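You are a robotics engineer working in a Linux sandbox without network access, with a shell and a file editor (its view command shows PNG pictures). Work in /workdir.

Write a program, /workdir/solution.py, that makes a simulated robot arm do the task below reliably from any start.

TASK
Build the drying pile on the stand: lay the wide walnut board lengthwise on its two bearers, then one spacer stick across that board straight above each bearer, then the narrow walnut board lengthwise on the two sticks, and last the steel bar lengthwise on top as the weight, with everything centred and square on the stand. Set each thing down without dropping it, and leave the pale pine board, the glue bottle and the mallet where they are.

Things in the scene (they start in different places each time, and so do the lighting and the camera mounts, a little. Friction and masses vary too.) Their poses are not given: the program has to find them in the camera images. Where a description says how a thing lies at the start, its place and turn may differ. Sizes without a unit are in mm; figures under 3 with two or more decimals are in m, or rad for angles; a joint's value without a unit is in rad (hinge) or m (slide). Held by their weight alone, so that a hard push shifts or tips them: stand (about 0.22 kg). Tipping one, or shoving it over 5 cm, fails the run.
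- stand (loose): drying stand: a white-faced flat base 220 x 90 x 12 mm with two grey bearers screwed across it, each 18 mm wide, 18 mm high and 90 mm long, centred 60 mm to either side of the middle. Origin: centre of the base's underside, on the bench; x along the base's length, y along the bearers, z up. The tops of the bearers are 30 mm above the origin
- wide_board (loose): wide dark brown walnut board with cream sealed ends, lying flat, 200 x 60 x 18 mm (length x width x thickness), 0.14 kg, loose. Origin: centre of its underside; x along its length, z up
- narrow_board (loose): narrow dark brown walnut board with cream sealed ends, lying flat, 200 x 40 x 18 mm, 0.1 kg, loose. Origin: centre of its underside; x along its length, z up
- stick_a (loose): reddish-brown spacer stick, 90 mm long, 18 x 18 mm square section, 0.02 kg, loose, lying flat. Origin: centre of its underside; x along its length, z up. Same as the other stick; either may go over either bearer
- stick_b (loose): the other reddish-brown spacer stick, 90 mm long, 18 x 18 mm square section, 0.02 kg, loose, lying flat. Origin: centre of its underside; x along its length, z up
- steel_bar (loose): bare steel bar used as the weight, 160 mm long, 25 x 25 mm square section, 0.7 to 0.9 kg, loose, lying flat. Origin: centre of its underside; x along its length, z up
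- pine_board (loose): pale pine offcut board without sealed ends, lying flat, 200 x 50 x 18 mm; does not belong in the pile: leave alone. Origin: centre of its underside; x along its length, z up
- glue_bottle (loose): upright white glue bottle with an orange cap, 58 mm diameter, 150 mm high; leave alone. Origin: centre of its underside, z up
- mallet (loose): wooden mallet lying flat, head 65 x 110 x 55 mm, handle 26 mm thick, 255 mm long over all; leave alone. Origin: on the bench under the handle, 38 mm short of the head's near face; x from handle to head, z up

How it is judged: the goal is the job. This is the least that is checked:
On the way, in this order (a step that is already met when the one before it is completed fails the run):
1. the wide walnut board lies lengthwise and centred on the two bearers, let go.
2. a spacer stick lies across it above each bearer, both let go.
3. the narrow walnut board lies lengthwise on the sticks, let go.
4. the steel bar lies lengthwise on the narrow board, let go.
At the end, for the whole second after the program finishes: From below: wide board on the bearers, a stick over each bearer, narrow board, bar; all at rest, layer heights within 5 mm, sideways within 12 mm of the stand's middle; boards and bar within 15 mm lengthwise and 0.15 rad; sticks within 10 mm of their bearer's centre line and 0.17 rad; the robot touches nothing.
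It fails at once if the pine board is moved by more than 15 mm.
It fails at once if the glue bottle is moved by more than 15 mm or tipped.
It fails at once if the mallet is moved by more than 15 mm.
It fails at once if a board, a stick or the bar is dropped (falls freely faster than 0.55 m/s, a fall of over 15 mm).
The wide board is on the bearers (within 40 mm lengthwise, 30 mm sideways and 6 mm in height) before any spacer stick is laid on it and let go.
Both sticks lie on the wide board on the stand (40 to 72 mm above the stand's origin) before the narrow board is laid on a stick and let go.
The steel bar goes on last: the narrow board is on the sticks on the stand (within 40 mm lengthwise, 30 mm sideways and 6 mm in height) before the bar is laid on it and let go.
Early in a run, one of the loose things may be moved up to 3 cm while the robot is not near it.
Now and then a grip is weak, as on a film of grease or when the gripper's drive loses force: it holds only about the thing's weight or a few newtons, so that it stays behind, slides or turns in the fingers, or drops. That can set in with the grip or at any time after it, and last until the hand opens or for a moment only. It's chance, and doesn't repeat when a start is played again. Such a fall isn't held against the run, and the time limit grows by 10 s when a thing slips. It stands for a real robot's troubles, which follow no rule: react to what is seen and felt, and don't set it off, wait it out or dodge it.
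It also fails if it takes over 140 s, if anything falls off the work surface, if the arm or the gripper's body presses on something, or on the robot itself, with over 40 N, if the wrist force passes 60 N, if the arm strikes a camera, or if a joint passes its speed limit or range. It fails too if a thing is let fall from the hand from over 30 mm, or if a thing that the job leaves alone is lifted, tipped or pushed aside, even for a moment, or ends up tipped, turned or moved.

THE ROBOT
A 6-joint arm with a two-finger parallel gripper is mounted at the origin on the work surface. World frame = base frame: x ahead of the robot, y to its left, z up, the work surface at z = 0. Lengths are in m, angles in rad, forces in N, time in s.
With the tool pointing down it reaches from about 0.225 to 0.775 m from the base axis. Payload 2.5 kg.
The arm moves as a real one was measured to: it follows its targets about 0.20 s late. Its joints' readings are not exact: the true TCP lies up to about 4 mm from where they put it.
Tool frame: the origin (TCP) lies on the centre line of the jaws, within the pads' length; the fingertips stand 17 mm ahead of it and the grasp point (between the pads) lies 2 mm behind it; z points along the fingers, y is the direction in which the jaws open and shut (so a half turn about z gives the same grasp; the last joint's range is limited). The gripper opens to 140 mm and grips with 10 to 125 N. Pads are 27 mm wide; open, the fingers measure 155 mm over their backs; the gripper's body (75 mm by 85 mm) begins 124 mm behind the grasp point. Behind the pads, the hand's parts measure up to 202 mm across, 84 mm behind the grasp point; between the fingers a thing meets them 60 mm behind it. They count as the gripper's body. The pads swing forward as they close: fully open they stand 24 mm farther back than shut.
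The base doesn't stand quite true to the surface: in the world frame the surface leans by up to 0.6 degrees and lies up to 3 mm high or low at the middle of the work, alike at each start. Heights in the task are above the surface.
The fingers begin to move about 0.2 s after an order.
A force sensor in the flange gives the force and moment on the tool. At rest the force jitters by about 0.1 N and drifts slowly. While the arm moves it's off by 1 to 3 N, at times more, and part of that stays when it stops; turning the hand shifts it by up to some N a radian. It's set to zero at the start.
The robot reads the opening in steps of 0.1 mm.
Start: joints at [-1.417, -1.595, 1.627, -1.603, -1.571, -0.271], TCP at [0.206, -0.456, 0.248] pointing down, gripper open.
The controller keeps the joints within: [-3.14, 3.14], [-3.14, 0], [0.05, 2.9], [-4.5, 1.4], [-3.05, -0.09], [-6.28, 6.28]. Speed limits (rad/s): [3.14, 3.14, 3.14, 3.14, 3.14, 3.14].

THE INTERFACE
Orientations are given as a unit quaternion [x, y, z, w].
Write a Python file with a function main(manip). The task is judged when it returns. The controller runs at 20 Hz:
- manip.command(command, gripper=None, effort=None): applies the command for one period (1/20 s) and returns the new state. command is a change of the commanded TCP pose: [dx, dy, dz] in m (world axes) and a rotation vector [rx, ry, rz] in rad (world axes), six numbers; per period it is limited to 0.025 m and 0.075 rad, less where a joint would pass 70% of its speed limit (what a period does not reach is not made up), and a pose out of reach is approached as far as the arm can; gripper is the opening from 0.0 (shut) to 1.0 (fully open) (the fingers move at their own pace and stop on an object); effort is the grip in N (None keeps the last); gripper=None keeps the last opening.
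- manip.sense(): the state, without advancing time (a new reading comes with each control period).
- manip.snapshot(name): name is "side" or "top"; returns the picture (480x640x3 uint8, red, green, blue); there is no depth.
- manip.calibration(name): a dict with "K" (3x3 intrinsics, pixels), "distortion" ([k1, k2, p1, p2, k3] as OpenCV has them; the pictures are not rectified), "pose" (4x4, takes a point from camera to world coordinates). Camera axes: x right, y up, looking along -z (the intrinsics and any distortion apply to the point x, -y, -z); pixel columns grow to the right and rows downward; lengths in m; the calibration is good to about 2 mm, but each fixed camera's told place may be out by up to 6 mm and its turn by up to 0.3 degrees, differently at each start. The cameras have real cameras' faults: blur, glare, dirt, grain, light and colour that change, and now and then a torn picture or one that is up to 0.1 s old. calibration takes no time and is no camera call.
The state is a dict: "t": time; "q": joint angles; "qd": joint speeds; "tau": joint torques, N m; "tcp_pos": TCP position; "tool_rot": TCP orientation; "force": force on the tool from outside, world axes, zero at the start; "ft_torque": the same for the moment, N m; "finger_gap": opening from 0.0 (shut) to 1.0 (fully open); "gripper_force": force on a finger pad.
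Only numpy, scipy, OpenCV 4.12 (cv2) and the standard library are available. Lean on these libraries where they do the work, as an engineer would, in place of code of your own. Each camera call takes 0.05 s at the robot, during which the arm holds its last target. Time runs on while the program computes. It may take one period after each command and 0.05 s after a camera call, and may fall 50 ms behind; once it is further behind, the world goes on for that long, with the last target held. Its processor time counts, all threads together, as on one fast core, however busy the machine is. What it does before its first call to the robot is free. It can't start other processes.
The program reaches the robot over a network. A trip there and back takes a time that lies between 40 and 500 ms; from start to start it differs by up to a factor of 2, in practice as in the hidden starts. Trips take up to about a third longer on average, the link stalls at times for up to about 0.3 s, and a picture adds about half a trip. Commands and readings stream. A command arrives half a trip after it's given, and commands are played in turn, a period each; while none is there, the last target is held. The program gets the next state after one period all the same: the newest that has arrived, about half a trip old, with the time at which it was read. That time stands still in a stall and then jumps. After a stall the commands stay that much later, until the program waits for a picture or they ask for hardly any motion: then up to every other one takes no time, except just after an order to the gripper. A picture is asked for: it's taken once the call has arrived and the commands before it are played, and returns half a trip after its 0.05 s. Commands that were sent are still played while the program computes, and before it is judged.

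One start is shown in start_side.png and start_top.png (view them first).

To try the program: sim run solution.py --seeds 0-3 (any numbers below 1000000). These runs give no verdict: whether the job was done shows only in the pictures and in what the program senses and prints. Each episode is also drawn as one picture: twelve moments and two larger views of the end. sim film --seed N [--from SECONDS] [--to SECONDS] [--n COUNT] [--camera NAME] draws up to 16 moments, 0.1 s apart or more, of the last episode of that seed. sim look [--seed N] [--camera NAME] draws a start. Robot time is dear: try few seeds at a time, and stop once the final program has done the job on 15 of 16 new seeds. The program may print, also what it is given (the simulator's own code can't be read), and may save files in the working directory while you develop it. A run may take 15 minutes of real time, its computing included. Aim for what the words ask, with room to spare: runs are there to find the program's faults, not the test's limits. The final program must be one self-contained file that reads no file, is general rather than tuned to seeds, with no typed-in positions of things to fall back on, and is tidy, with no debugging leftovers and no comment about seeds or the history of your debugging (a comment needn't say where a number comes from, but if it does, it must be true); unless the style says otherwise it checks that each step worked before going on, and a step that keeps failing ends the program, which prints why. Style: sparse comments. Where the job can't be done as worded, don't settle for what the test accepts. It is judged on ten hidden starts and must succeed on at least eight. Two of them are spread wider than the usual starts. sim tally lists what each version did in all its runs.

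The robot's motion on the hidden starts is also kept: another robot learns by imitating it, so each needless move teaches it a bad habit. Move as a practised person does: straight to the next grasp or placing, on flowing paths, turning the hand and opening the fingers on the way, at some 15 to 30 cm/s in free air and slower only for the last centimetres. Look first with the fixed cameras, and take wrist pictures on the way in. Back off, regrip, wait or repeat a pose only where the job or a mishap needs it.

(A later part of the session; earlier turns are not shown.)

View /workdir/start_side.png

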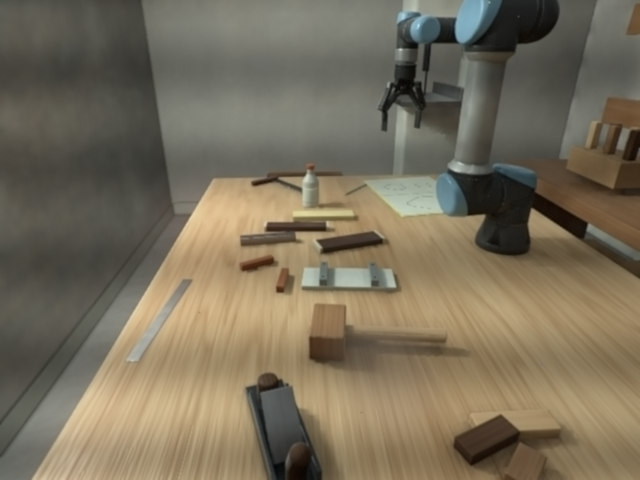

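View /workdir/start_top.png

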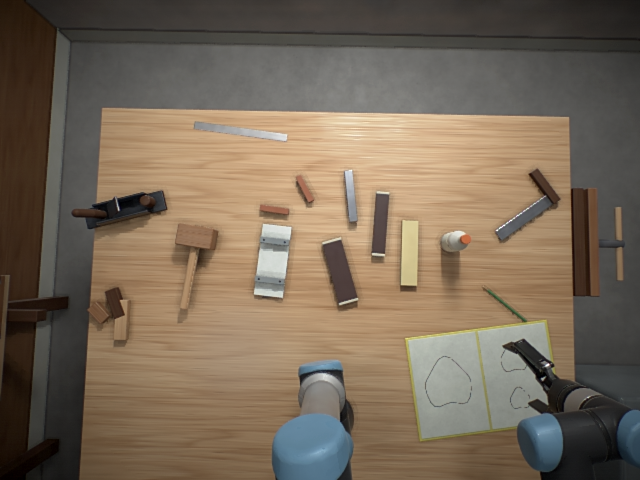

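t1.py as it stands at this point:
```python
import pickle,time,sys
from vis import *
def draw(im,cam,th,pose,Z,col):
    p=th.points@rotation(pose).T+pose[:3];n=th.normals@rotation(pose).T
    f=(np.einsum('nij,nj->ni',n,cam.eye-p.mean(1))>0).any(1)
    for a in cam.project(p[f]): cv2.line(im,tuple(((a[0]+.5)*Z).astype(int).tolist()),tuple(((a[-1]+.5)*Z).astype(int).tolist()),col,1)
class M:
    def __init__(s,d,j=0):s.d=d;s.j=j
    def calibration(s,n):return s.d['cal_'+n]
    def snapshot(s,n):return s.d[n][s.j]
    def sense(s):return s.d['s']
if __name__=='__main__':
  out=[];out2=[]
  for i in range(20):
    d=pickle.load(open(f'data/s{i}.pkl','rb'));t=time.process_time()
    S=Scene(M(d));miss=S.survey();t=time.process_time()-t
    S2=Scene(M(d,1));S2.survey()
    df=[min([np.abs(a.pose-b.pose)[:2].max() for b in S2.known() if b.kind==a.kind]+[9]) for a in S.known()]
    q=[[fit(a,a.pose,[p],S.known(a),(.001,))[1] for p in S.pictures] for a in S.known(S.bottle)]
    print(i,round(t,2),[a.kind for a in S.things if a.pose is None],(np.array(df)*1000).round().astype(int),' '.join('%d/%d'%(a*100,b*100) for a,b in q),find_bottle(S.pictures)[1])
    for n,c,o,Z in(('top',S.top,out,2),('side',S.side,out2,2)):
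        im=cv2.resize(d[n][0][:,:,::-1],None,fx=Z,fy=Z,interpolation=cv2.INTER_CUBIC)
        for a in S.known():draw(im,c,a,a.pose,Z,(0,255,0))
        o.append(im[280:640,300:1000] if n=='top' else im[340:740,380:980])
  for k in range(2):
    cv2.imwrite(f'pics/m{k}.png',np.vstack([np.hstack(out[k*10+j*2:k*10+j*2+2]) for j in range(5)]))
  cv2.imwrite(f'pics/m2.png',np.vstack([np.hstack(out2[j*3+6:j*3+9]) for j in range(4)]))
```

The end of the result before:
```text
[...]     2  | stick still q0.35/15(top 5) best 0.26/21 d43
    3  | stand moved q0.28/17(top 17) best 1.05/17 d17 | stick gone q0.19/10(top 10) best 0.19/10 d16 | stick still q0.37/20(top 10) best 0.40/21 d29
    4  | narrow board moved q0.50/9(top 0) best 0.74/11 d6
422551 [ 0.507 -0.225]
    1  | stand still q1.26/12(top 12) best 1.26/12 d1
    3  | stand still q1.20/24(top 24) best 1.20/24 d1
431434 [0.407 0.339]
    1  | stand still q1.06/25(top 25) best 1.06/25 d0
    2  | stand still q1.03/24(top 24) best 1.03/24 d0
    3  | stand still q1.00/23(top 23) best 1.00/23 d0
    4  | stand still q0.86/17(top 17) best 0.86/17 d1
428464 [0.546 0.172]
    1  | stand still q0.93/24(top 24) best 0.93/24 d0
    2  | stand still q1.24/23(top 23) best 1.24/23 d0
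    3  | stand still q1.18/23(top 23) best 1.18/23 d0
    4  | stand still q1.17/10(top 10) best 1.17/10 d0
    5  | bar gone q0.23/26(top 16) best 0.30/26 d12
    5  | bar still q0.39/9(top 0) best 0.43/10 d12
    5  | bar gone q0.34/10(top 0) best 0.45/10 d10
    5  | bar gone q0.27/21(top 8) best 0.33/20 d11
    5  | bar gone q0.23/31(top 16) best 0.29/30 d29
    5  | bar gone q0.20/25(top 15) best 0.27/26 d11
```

```bash
cd /workdir; (cat solution.py; echo "SCEN={0:(.015,.02,.45),1:(.0,.055,.3),2:(-.025,.0,.9),3:(.0,.085,1.1),4:(.02,.09,1.2)}"; cat stage.py harness.py) > dev2.py; sim run dev2.py --seeds 13; grep -v cap $(ls -t data/r*.txt | head -1) | cut -c1-300
```

```text
seed 13: ran (85.57 s, 2.79 s of it while the program computed)
  peaks (forces smoothed over 0.04 s; joint_speed as a share of its limit): {'wrist_N': 16.88, 'joint_speed': 0.52}
  printed:
    STAGED wide board [ 0.497 -0.245  0.031  0.38   0.    -0.   ]
    Mishap: staged slip
    STAGED stick [ 0.542 -0.214  0.031  1.801  0.598  0.   ]
    Mishap: staged slip
    STAGED stick [ 0.397 -0.26   0.049  2.4    0.    -0.   ]
    Mishap: staged slip
    STAGED narrow board [ 0.482 -0.179  0.039  1.029  0.303  0.363]
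    Mishap: staged slip
    STAGED bar [ 0.502 -0.174  0.044  1.129  0.499 -0.   ]
    Mishap: staged slip
    The pile is built.
    FINAL wide board [ 1.4 -3.3  0.   0. ] 0.82 21
    FINAL stick [ -0.7   1.2   0.  -13.3] 0.94 11
    FINAL stick [0.2 1.2 0.  8.9] 1.01 11
    FINAL narrow board [ 0.6 -7.7  0.  14. ] 0.71 33
    FINAL bar [  0.9  -3.9   0.  -27.5] 0.64 29
    KEY 455785 58.65 touch narrow board 2.3 gap 40.1 grip 11.1; 80.65 touch bar 1.5 gap 24.4 grip 16.3
seed 13 drawn, picture: /workdir/pics/film_55_13.png
1 run
 0.42 survey []
 4.74     moved bar [ 14.5 -20.  -10. ]
 8.74 RECOVER
 9.64     gone wide board [0. 0. 0.]
11.36     gone wide board [0. 0. 0.]
11.86   -> [('wide board', [0.498, -0.245, 0.031, 0.388, 0.0, -0.0]), ('stick', [0.687, 0.116, -0.001, -0.276, 0.0, 0.0]), ('stick', [0.666, 0.259, -0.002, -0.976, 0.0, 0.0]), ('narrow board', [0.513, -0.036, -0.0, -0.612, 0.0, 0.0]), ('bar', [0.669, -0.228, -0.0, -1.593, 0.0, 0.0])]
14.03     hidden stand [0. 0. 0.]
16.37 touch wide board 0.6 gap 59.3 grip 16.0
24.16 RECOVER
24.95     gone stick [0. 0. 0.]
26.67     gone stick [0. 0. 0.]
27.07   -> [('wide board', [0.482, -0.264, 0.031, -0.07, 0.0, 0.0]), ('stick', [0.545, -0.192, 0.017, -1.365, -0.362, -0.0]), ('stick', [0.665, 0.259, -0.002, -0.976, 0.0, 0.0]), ('narrow board', [0.513, -0.036, -0.0, -0.613, 0.0, 0.0]), ('bar', [0.668, -0.228, -0.0, -1.593, 0.0, 0.0])]
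30.96 touch stick 0.1 gap 17.7 grip 12.2
39.37 RECOVER
40.35     gone stick [0. 0. 0.]
41.79     gone stick [0. 0. 0.]
42.14   -> [('wide board', [0.482, -0.265, 0.031, -0.071, 0.0, 0.0]), ('stick', [0.542, -0.269, 0.048, -1.641, 0.0, 0.0]), ('stick', [0.397, -0.26, 0.049, -0.759, 0.0, -0.0]), ('narrow board', [0.513, -0.037, -0.0, -0.613, 0.0, 0.0]), ('bar', [0.668, -0.228, -0.0, -1.593, 0.0, 0.0])]
45.63 touch stick 0.2 gap 17.1 grip 15.0
52.19 RECOVER
52.98     gone narrow board [0. 0. 0.]
54.55     gone narrow board [0. 0. 0.]
54.87     moved stick [ -9.6  -4.  404.4]
54.87   -> [('wide board', [0.482, -0.264, 0.031, -0.071, 0.0, 0.0]), ('stick', [0.542, -0.269, 0.048, -1.641, 0.0, 0.0]), ('stick', [0.412, -0.264, 0.049, -1.237, 0.0, -0.0]), ('narrow board', [0.49, -0.175, 0.033, -2.014, -0.294, -0.159]), ('bar', [0.668, -0.228, -0.0, -1.594, 0.0, 0.0])]
58.65 touch narrow board 2.3 gap 40.1 grip 11.1
62.38 touch stick 0.2 gap 17.3 grip 14.4
66.61 touch narrow board 0.4 gap 39.3 grip 12.6
69.33     hidden stand [0. 0. 0.]
73.28 RECOVER
74.03     gone bar [0. 0. 0.]
75.62     gone bar [0. 0. 0.]
76.08   -> [('wide board', [0.482, -0.264, 0.031, -0.071, 0.0, 0.0]), ('stick', [0.542, -0.269, 0.048, -1.642, 0.0, 0.0]), ('stick', [0.422, -0.26, 0.049, -1.642, 0.0, 0.0]), ('narrow board', [0.482, -0.264, 0.067, -3.212, 0.0, 0.0]), ('bar', [0.501, -0.166, 0.025, -5.154, 0.304, -0.0])]
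80.65 touch bar 1.5 gap 24.4 grip 16.3
82.07 end
```

```bash
cd /workdir; awk 'length>120{print FILENAME": "FNR}' solution.py; for r in 300-303 304-307 308-311 312-315; do sim run solution.py --seeds $r | grep -v -e printed -e drawn | sed 's/peaks.*: {/{/'; done; sim tally | tail -3; python3 - <<'E'
import cv2,glob,numpy as np
o=[]
for s in range(300,316):
    im=cv2.imread(sorted(glob.glob(f'pics/film_*_{s}.png'))[-1]);o.append(np.hstack([im[810:1020,140:470],im[810:1020,810:1040]]))
for k in range(2):cv2.imwrite(f'pics/m{k}.png',cv2.resize(np.vstack([np.hstack(o[k*8+i*2:k*8+i*2+2]) for i in range(4)]),None,fx=1.75,fy=1.75,interpolation=cv2.INTER_CUBIC))
E
```

View /workdir/pics/m0.png

View /workdir/pics/m1.png

```text
seed 300: ran (32.36 s, 0.31 s of it while the program computed)
  {'wrist_N': 31.12, 'joint_speed': 0.54}
    The pile is built.
seed 301: ran (34.11 s, 0.92 s of it while the program computed)
  {'wrist_N': 16.5, 'joint_speed': 0.38}
    The pile is built.
seed 302: ran (35.13 s, 0.46 s of it while the program computed)
  {'wrist_N': 12.56, 'joint_speed': 0.51}
    Mishap: the bar slipped out of the fingers
    The pile is built.
seed 303: ran (30.34 s, 0.43 s of it while the program computed)
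  {'wrist_N': 14.86, 'joint_speed': 0.31}
    The pile is built.
4 run
seed 304: ran (30.27 s, 0.51 s of it while the program computed)
  {'wrist_N': 17.15, 'joint_speed': 0.51}
    The pile is built.
seed 305: ran (34.4 s, 0.28 s of it while the program computed)
  {'wrist_N': 25.33, 'joint_speed': 0.43}
    Mishap: the stick slipped out of the fingers
    The pile is built.
seed 306: ran (37.42 s, 0.5 s of it while the program computed)
  {'wrist_N': 12.47, 'joint_speed': 0.35}
    Mishap: the bar slipped out of the fingers
    The pile is built.
seed 307: ran (32.67 s, 0.34 s of it while the program computed)
  {'wrist_N': 10.87, 'joint_speed': 0.48}
    The pile is built.
4 run
seed 308: ran (37.75 s, 0.44 s of it while the program computed)
  {'wrist_N': 19.2, 'joint_speed': 0.53}
    Mishap: the stick slipped out of the fingers
    The pile is built.
seed 309: ran (32.36 s, 0.44 s of it while the program computed)
  {'wrist_N': 13.3, 'joint_speed': 0.52}
    The pile is built.
seed 310: ran (31.12 s, 0.41 s of it while the program computed)
  {'wrist_N': 17.08, 'joint_speed': 0.48}
    The pile is built.
seed 311: ran (31.52 s, 0.45 s of it while the program computed)
  {'wrist_N': 13.34, 'joint_speed': 0.54}
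    The pile is built.
4 run
seed 312: ran (30.97 s, 0.64 s of it while the program computed)
  {'wrist_N': 22.82, 'joint_speed': 0.52}
    The pile is built.
seed 313: ran (32.36 s, 0.42 s of it while the program computed)
  {'wrist_N': 20.49, 'joint_speed': 0.46}
    The pile is built.
seed 314: ran (30.47 s, 0.31 s of it while the program computed)
  {'wrist_N': 15.44, 'joint_speed': 0.44}
    The pile is built.
seed 315: ran (32.3 s, 0.78 s of it while the program computed)
  {'wrist_N': 10.71, 'joint_speed': 0.41}
    The pile is built.
4 run
version 12, solution.py: 8 runs, on seeds 200-207; peak wrist force 17 N, highest fall 0 mm, largest shift of a thing to be left alone 0 mm
version 13, dev2.py: 1 runs, on seeds 13; peak wrist force 17 N, highest fall 5 mm, largest shift of a thing to be left alone 0 mm
version 14, solution.py as it stands: 16 runs, on seeds 300-315; peak wrist force 31 N, highest fall 1 mm, largest shift of a thing to be left alone 11 mm
```

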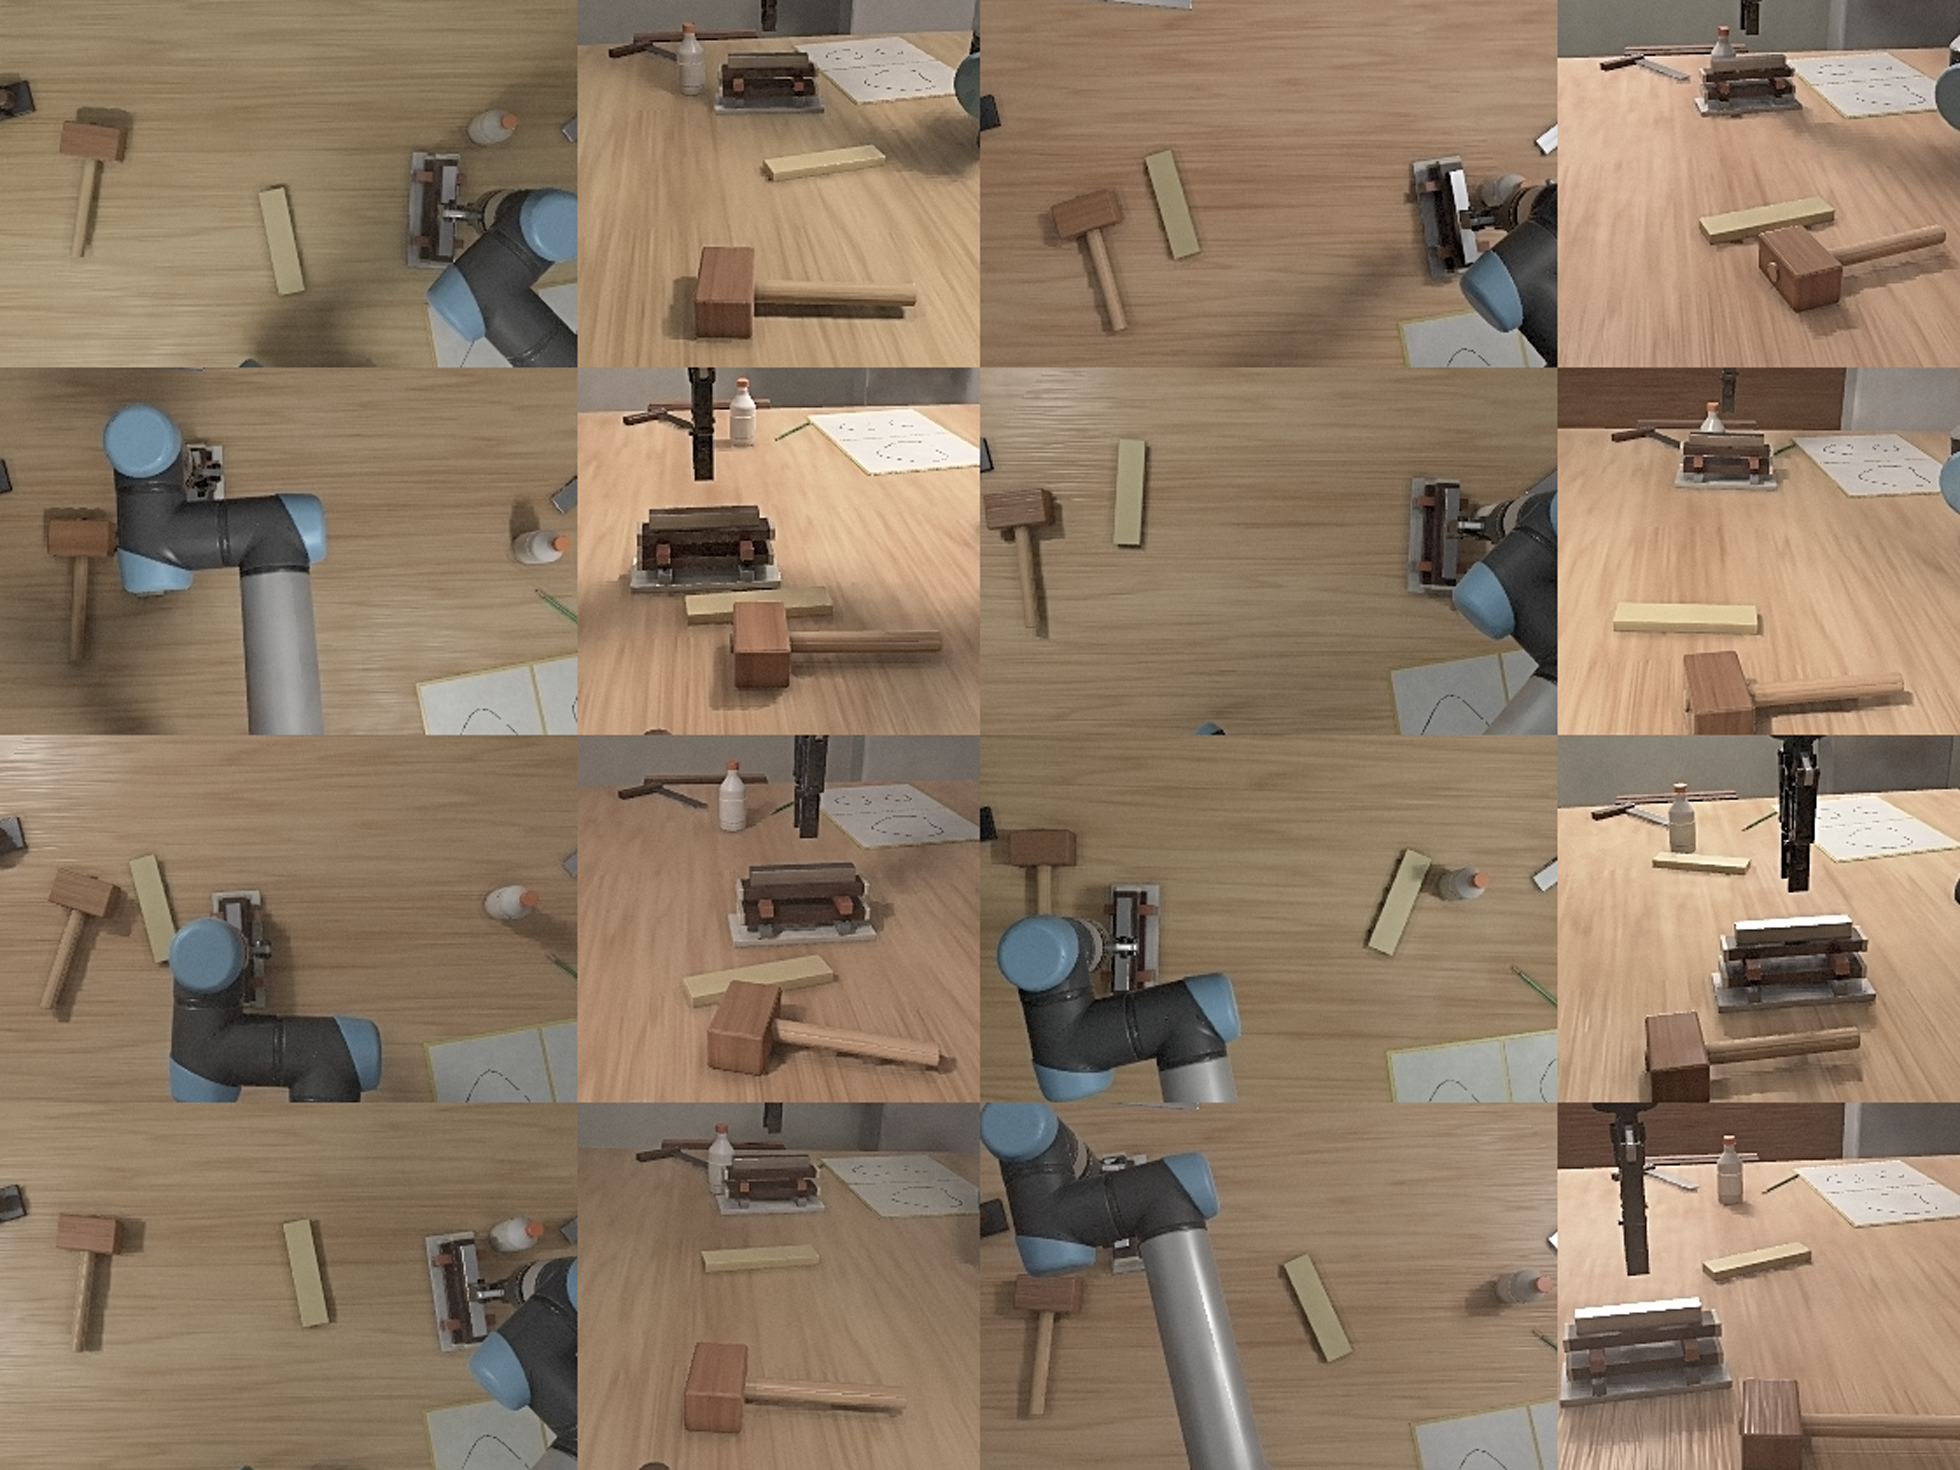

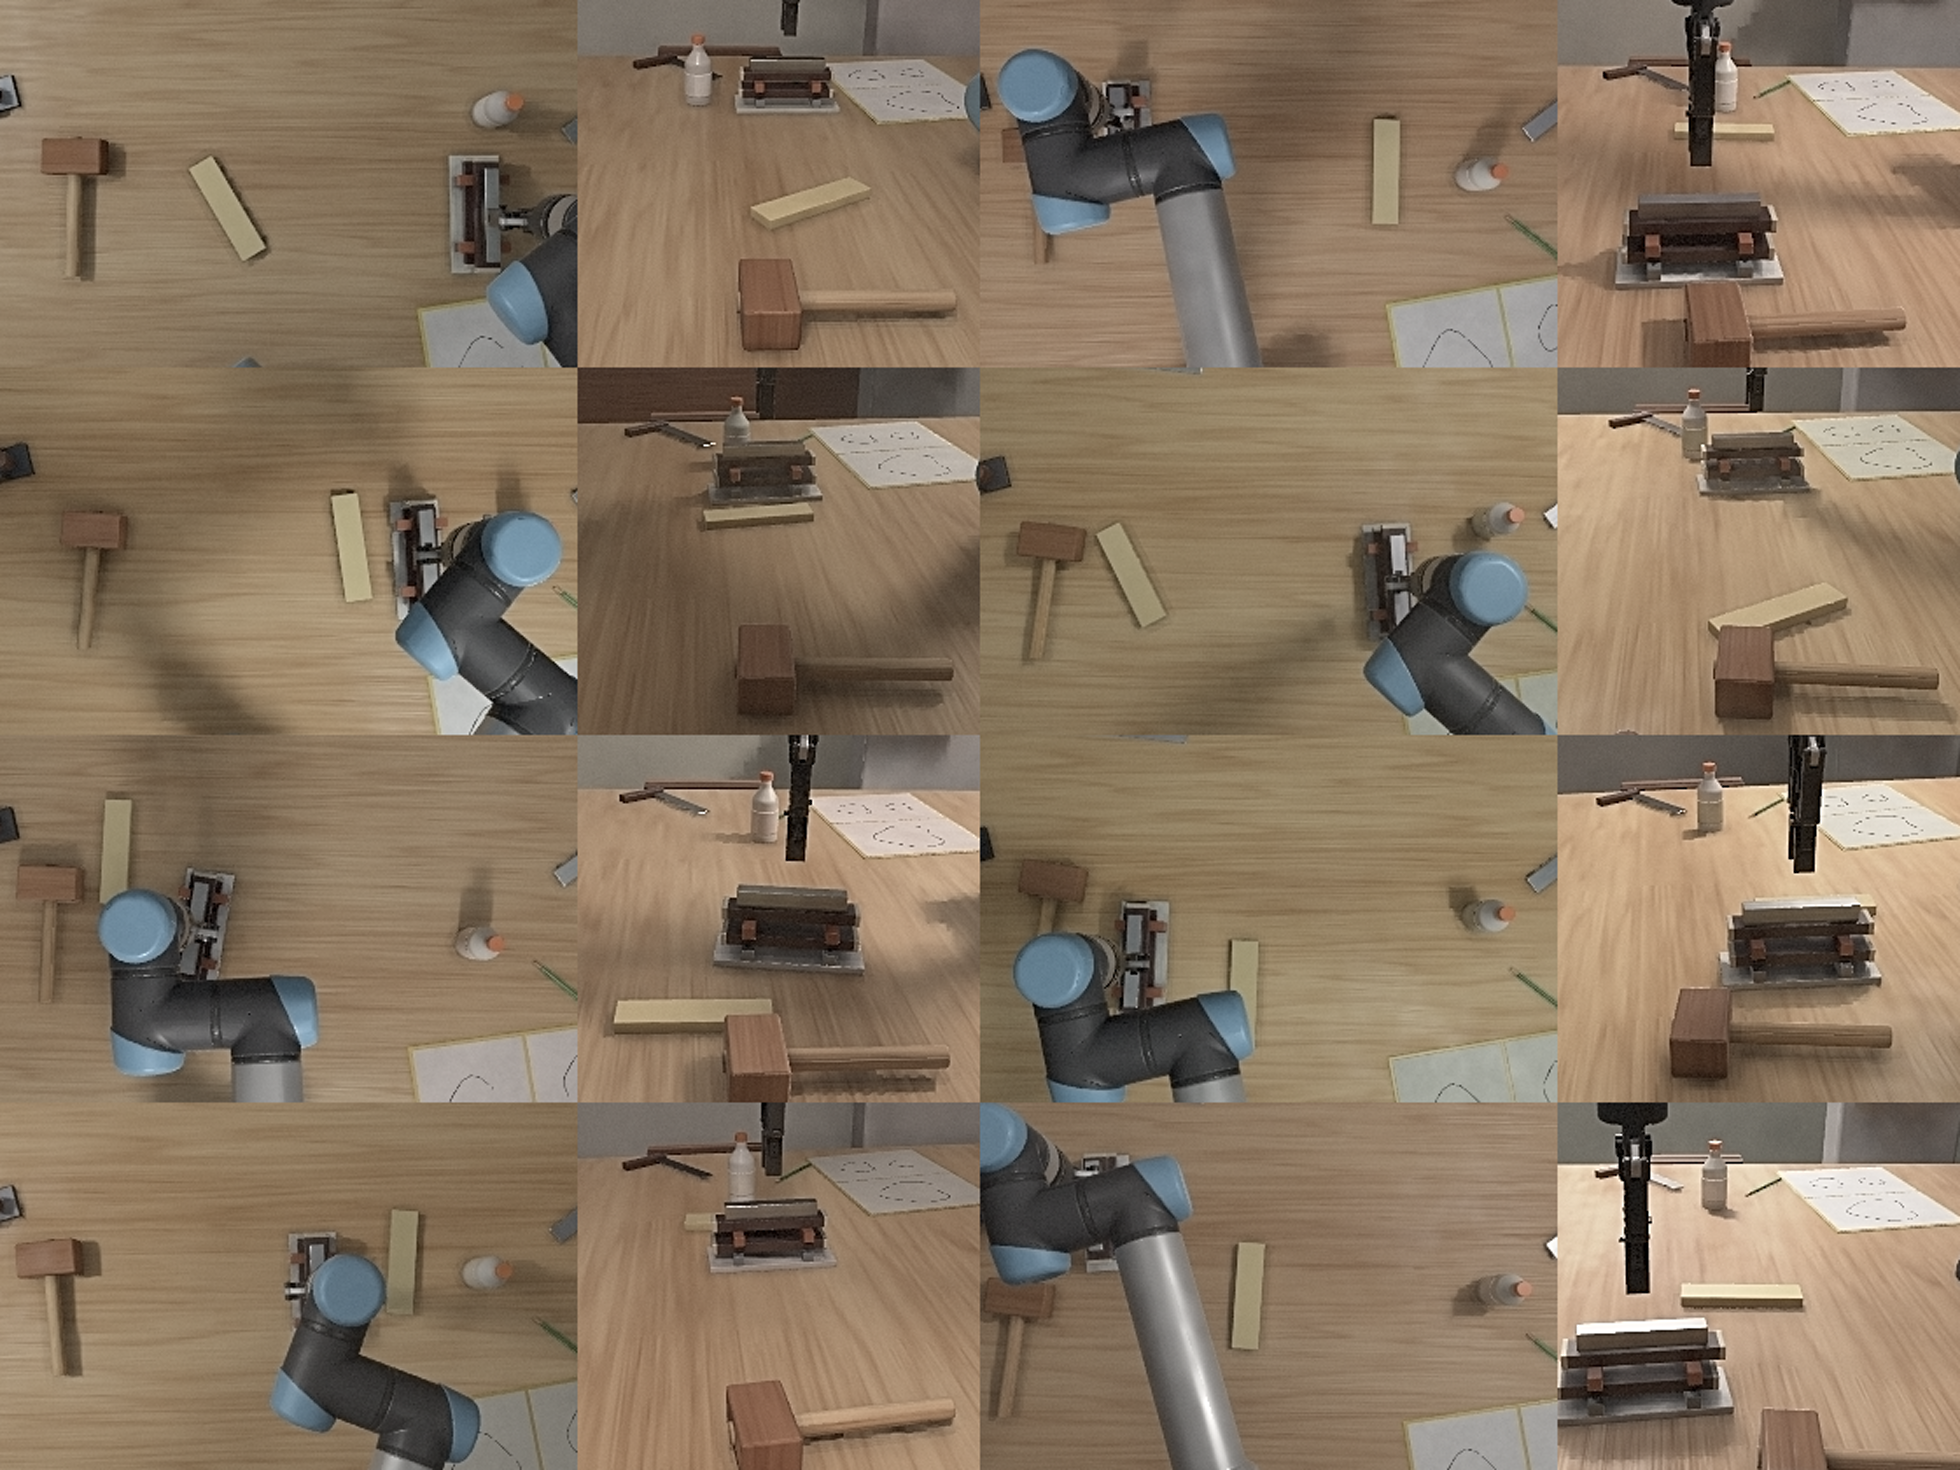

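```bash
cd /workdir; sim tally | cut -c1-200; sim film --seed 301 --from 5 --to 11 --n 12 --camera top; sim film --seed 301 --n 4 --camera top
```

```text
versions 1-2: 22 runs
version 3, probe2.py: 2 runs, on seeds 7,17; peak wrist force 61 N, highest fall 0 mm, largest shift of a thing to be left alone 0 mm
version 4, probe2.py: 2 runs, on seeds 7,17; peak wrist force 25 N, highest fall 0 mm, largest shift of a thing to be left alone 0 mm
version 5, dev.py: 1 runs, on seeds 17; peak wrist force 13 N, highest fall 0 mm, largest shift of a thing to be left alone 0 mm
version 6, dev.py: 1 runs, on seeds 17; peak wrist force 13 N, highest fall 0 mm, largest shift of a thing to be left alone 0 mm
version 7, dev.py: 4 runs, on seeds 0-1,4-5; peak wrist force 29 N, highest fall 0 mm, largest shift of a thing to be left alone 0 mm
version 8, dev2.py: 1 runs, on seeds 10; peak wrist force 61 N, highest fall 0 mm, largest shift of a thing to be left alone 0 mm
version 9, dev2.py: 1 runs, on seeds 12; peak wrist force 17 N, highest fall 4 mm, largest shift of a thing to be left alone 0 mm
version 10, dev.py: 5 runs, on seeds 9,11,14-15,18; peak wrist force 37 N, highest fall 0 mm, largest shift of a thing to be left alone 0 mm
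version 11, dev.py: 7 runs, on seeds 100-105,207; peak wrist force 23 N, highest fall 0 mm, largest shift of a thing to be left alone 0 mm
version 12, solution.py: 8 runs, on seeds 200-207; peak wrist force 17 N, highest fall 0 mm, largest shift of a thing to be left alone 0 mm
version 13, dev2.py: 1 runs, on seeds 13; peak wrist force 17 N, highest fall 5 mm, largest shift of a thing to be left alone 0 mm
version 14, solution.py as it stands: 16 runs, on seeds 300-315; peak wrist force 31 N, highest fall 1 mm, largest shift of a thing to be left alone 11 mm
picture: /workdir/pics/part_0_301.png
picture: /workdir/pics/part_1_301.png
```

View /workdir/pics/part_0_301.png

```bash
cd /workdir; python3 - <<'E'
import cv2,glob,numpy as np
o=[]
for s in range(300,316):
    im=cv2.imread(sorted(glob.glob(f'pics/film_*_{s}.png'))[-1]);a=im[60:200,100:230];b=im[510:650,1000:1130]
    d=np.dstack([cv2.cvtColor(x,6) for x in(a,b,b)]);o.append(cv2.resize(d,None,fx=3,fy=2.6,interpolation=cv2.INTER_CUBIC))
cv2.imwrite('pics/m0.png',np.vstack([np.hstack(o[i*4:i*4+4]) for i in range(4)]))
E
```

View /workdir/pics/m0.png

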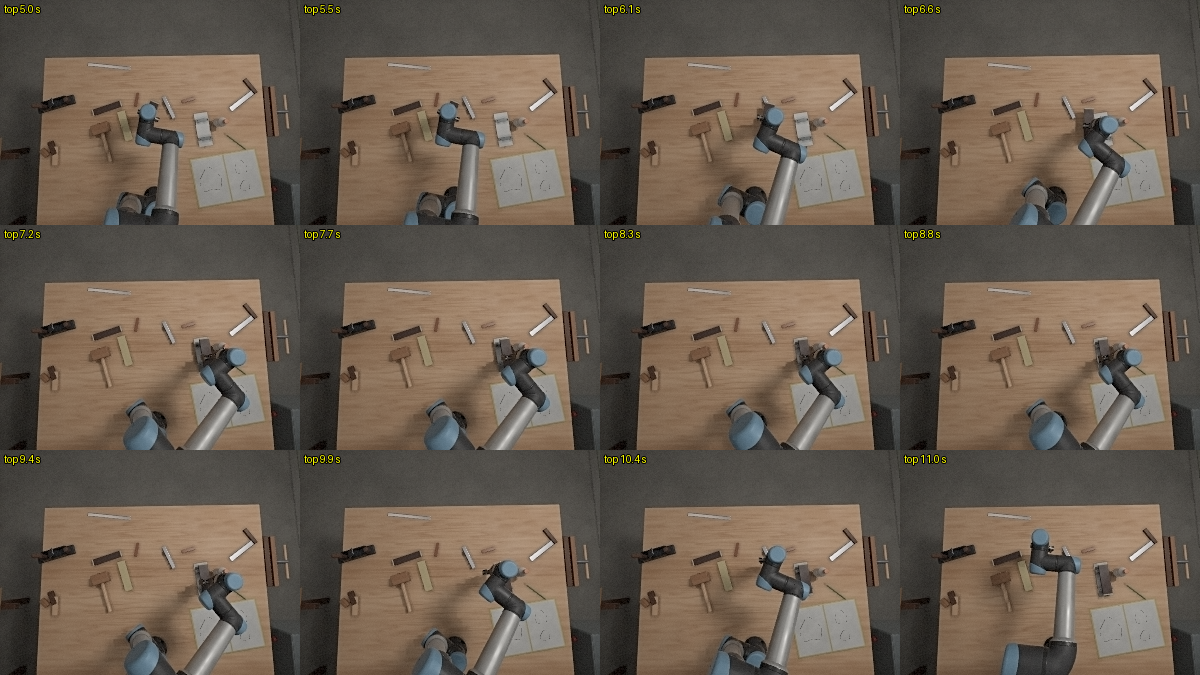

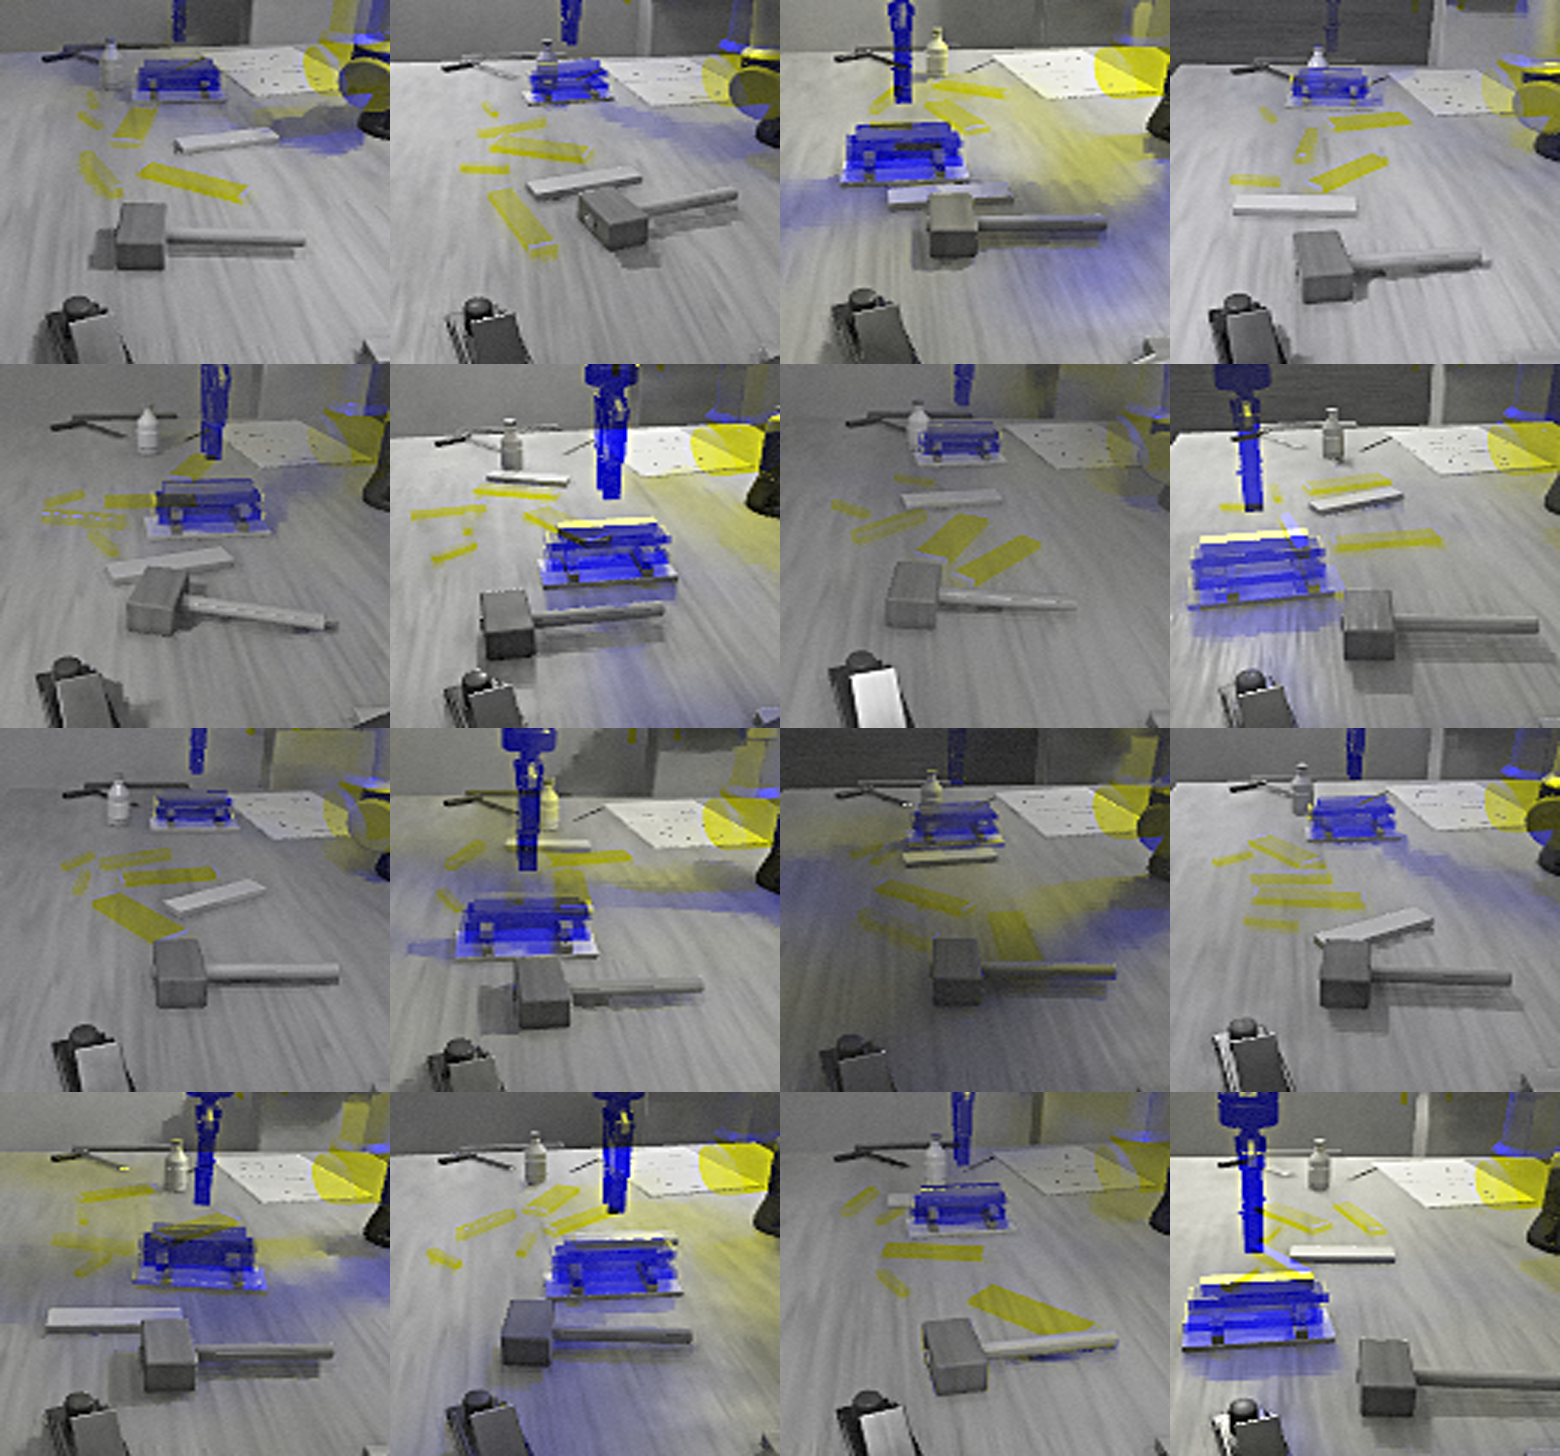

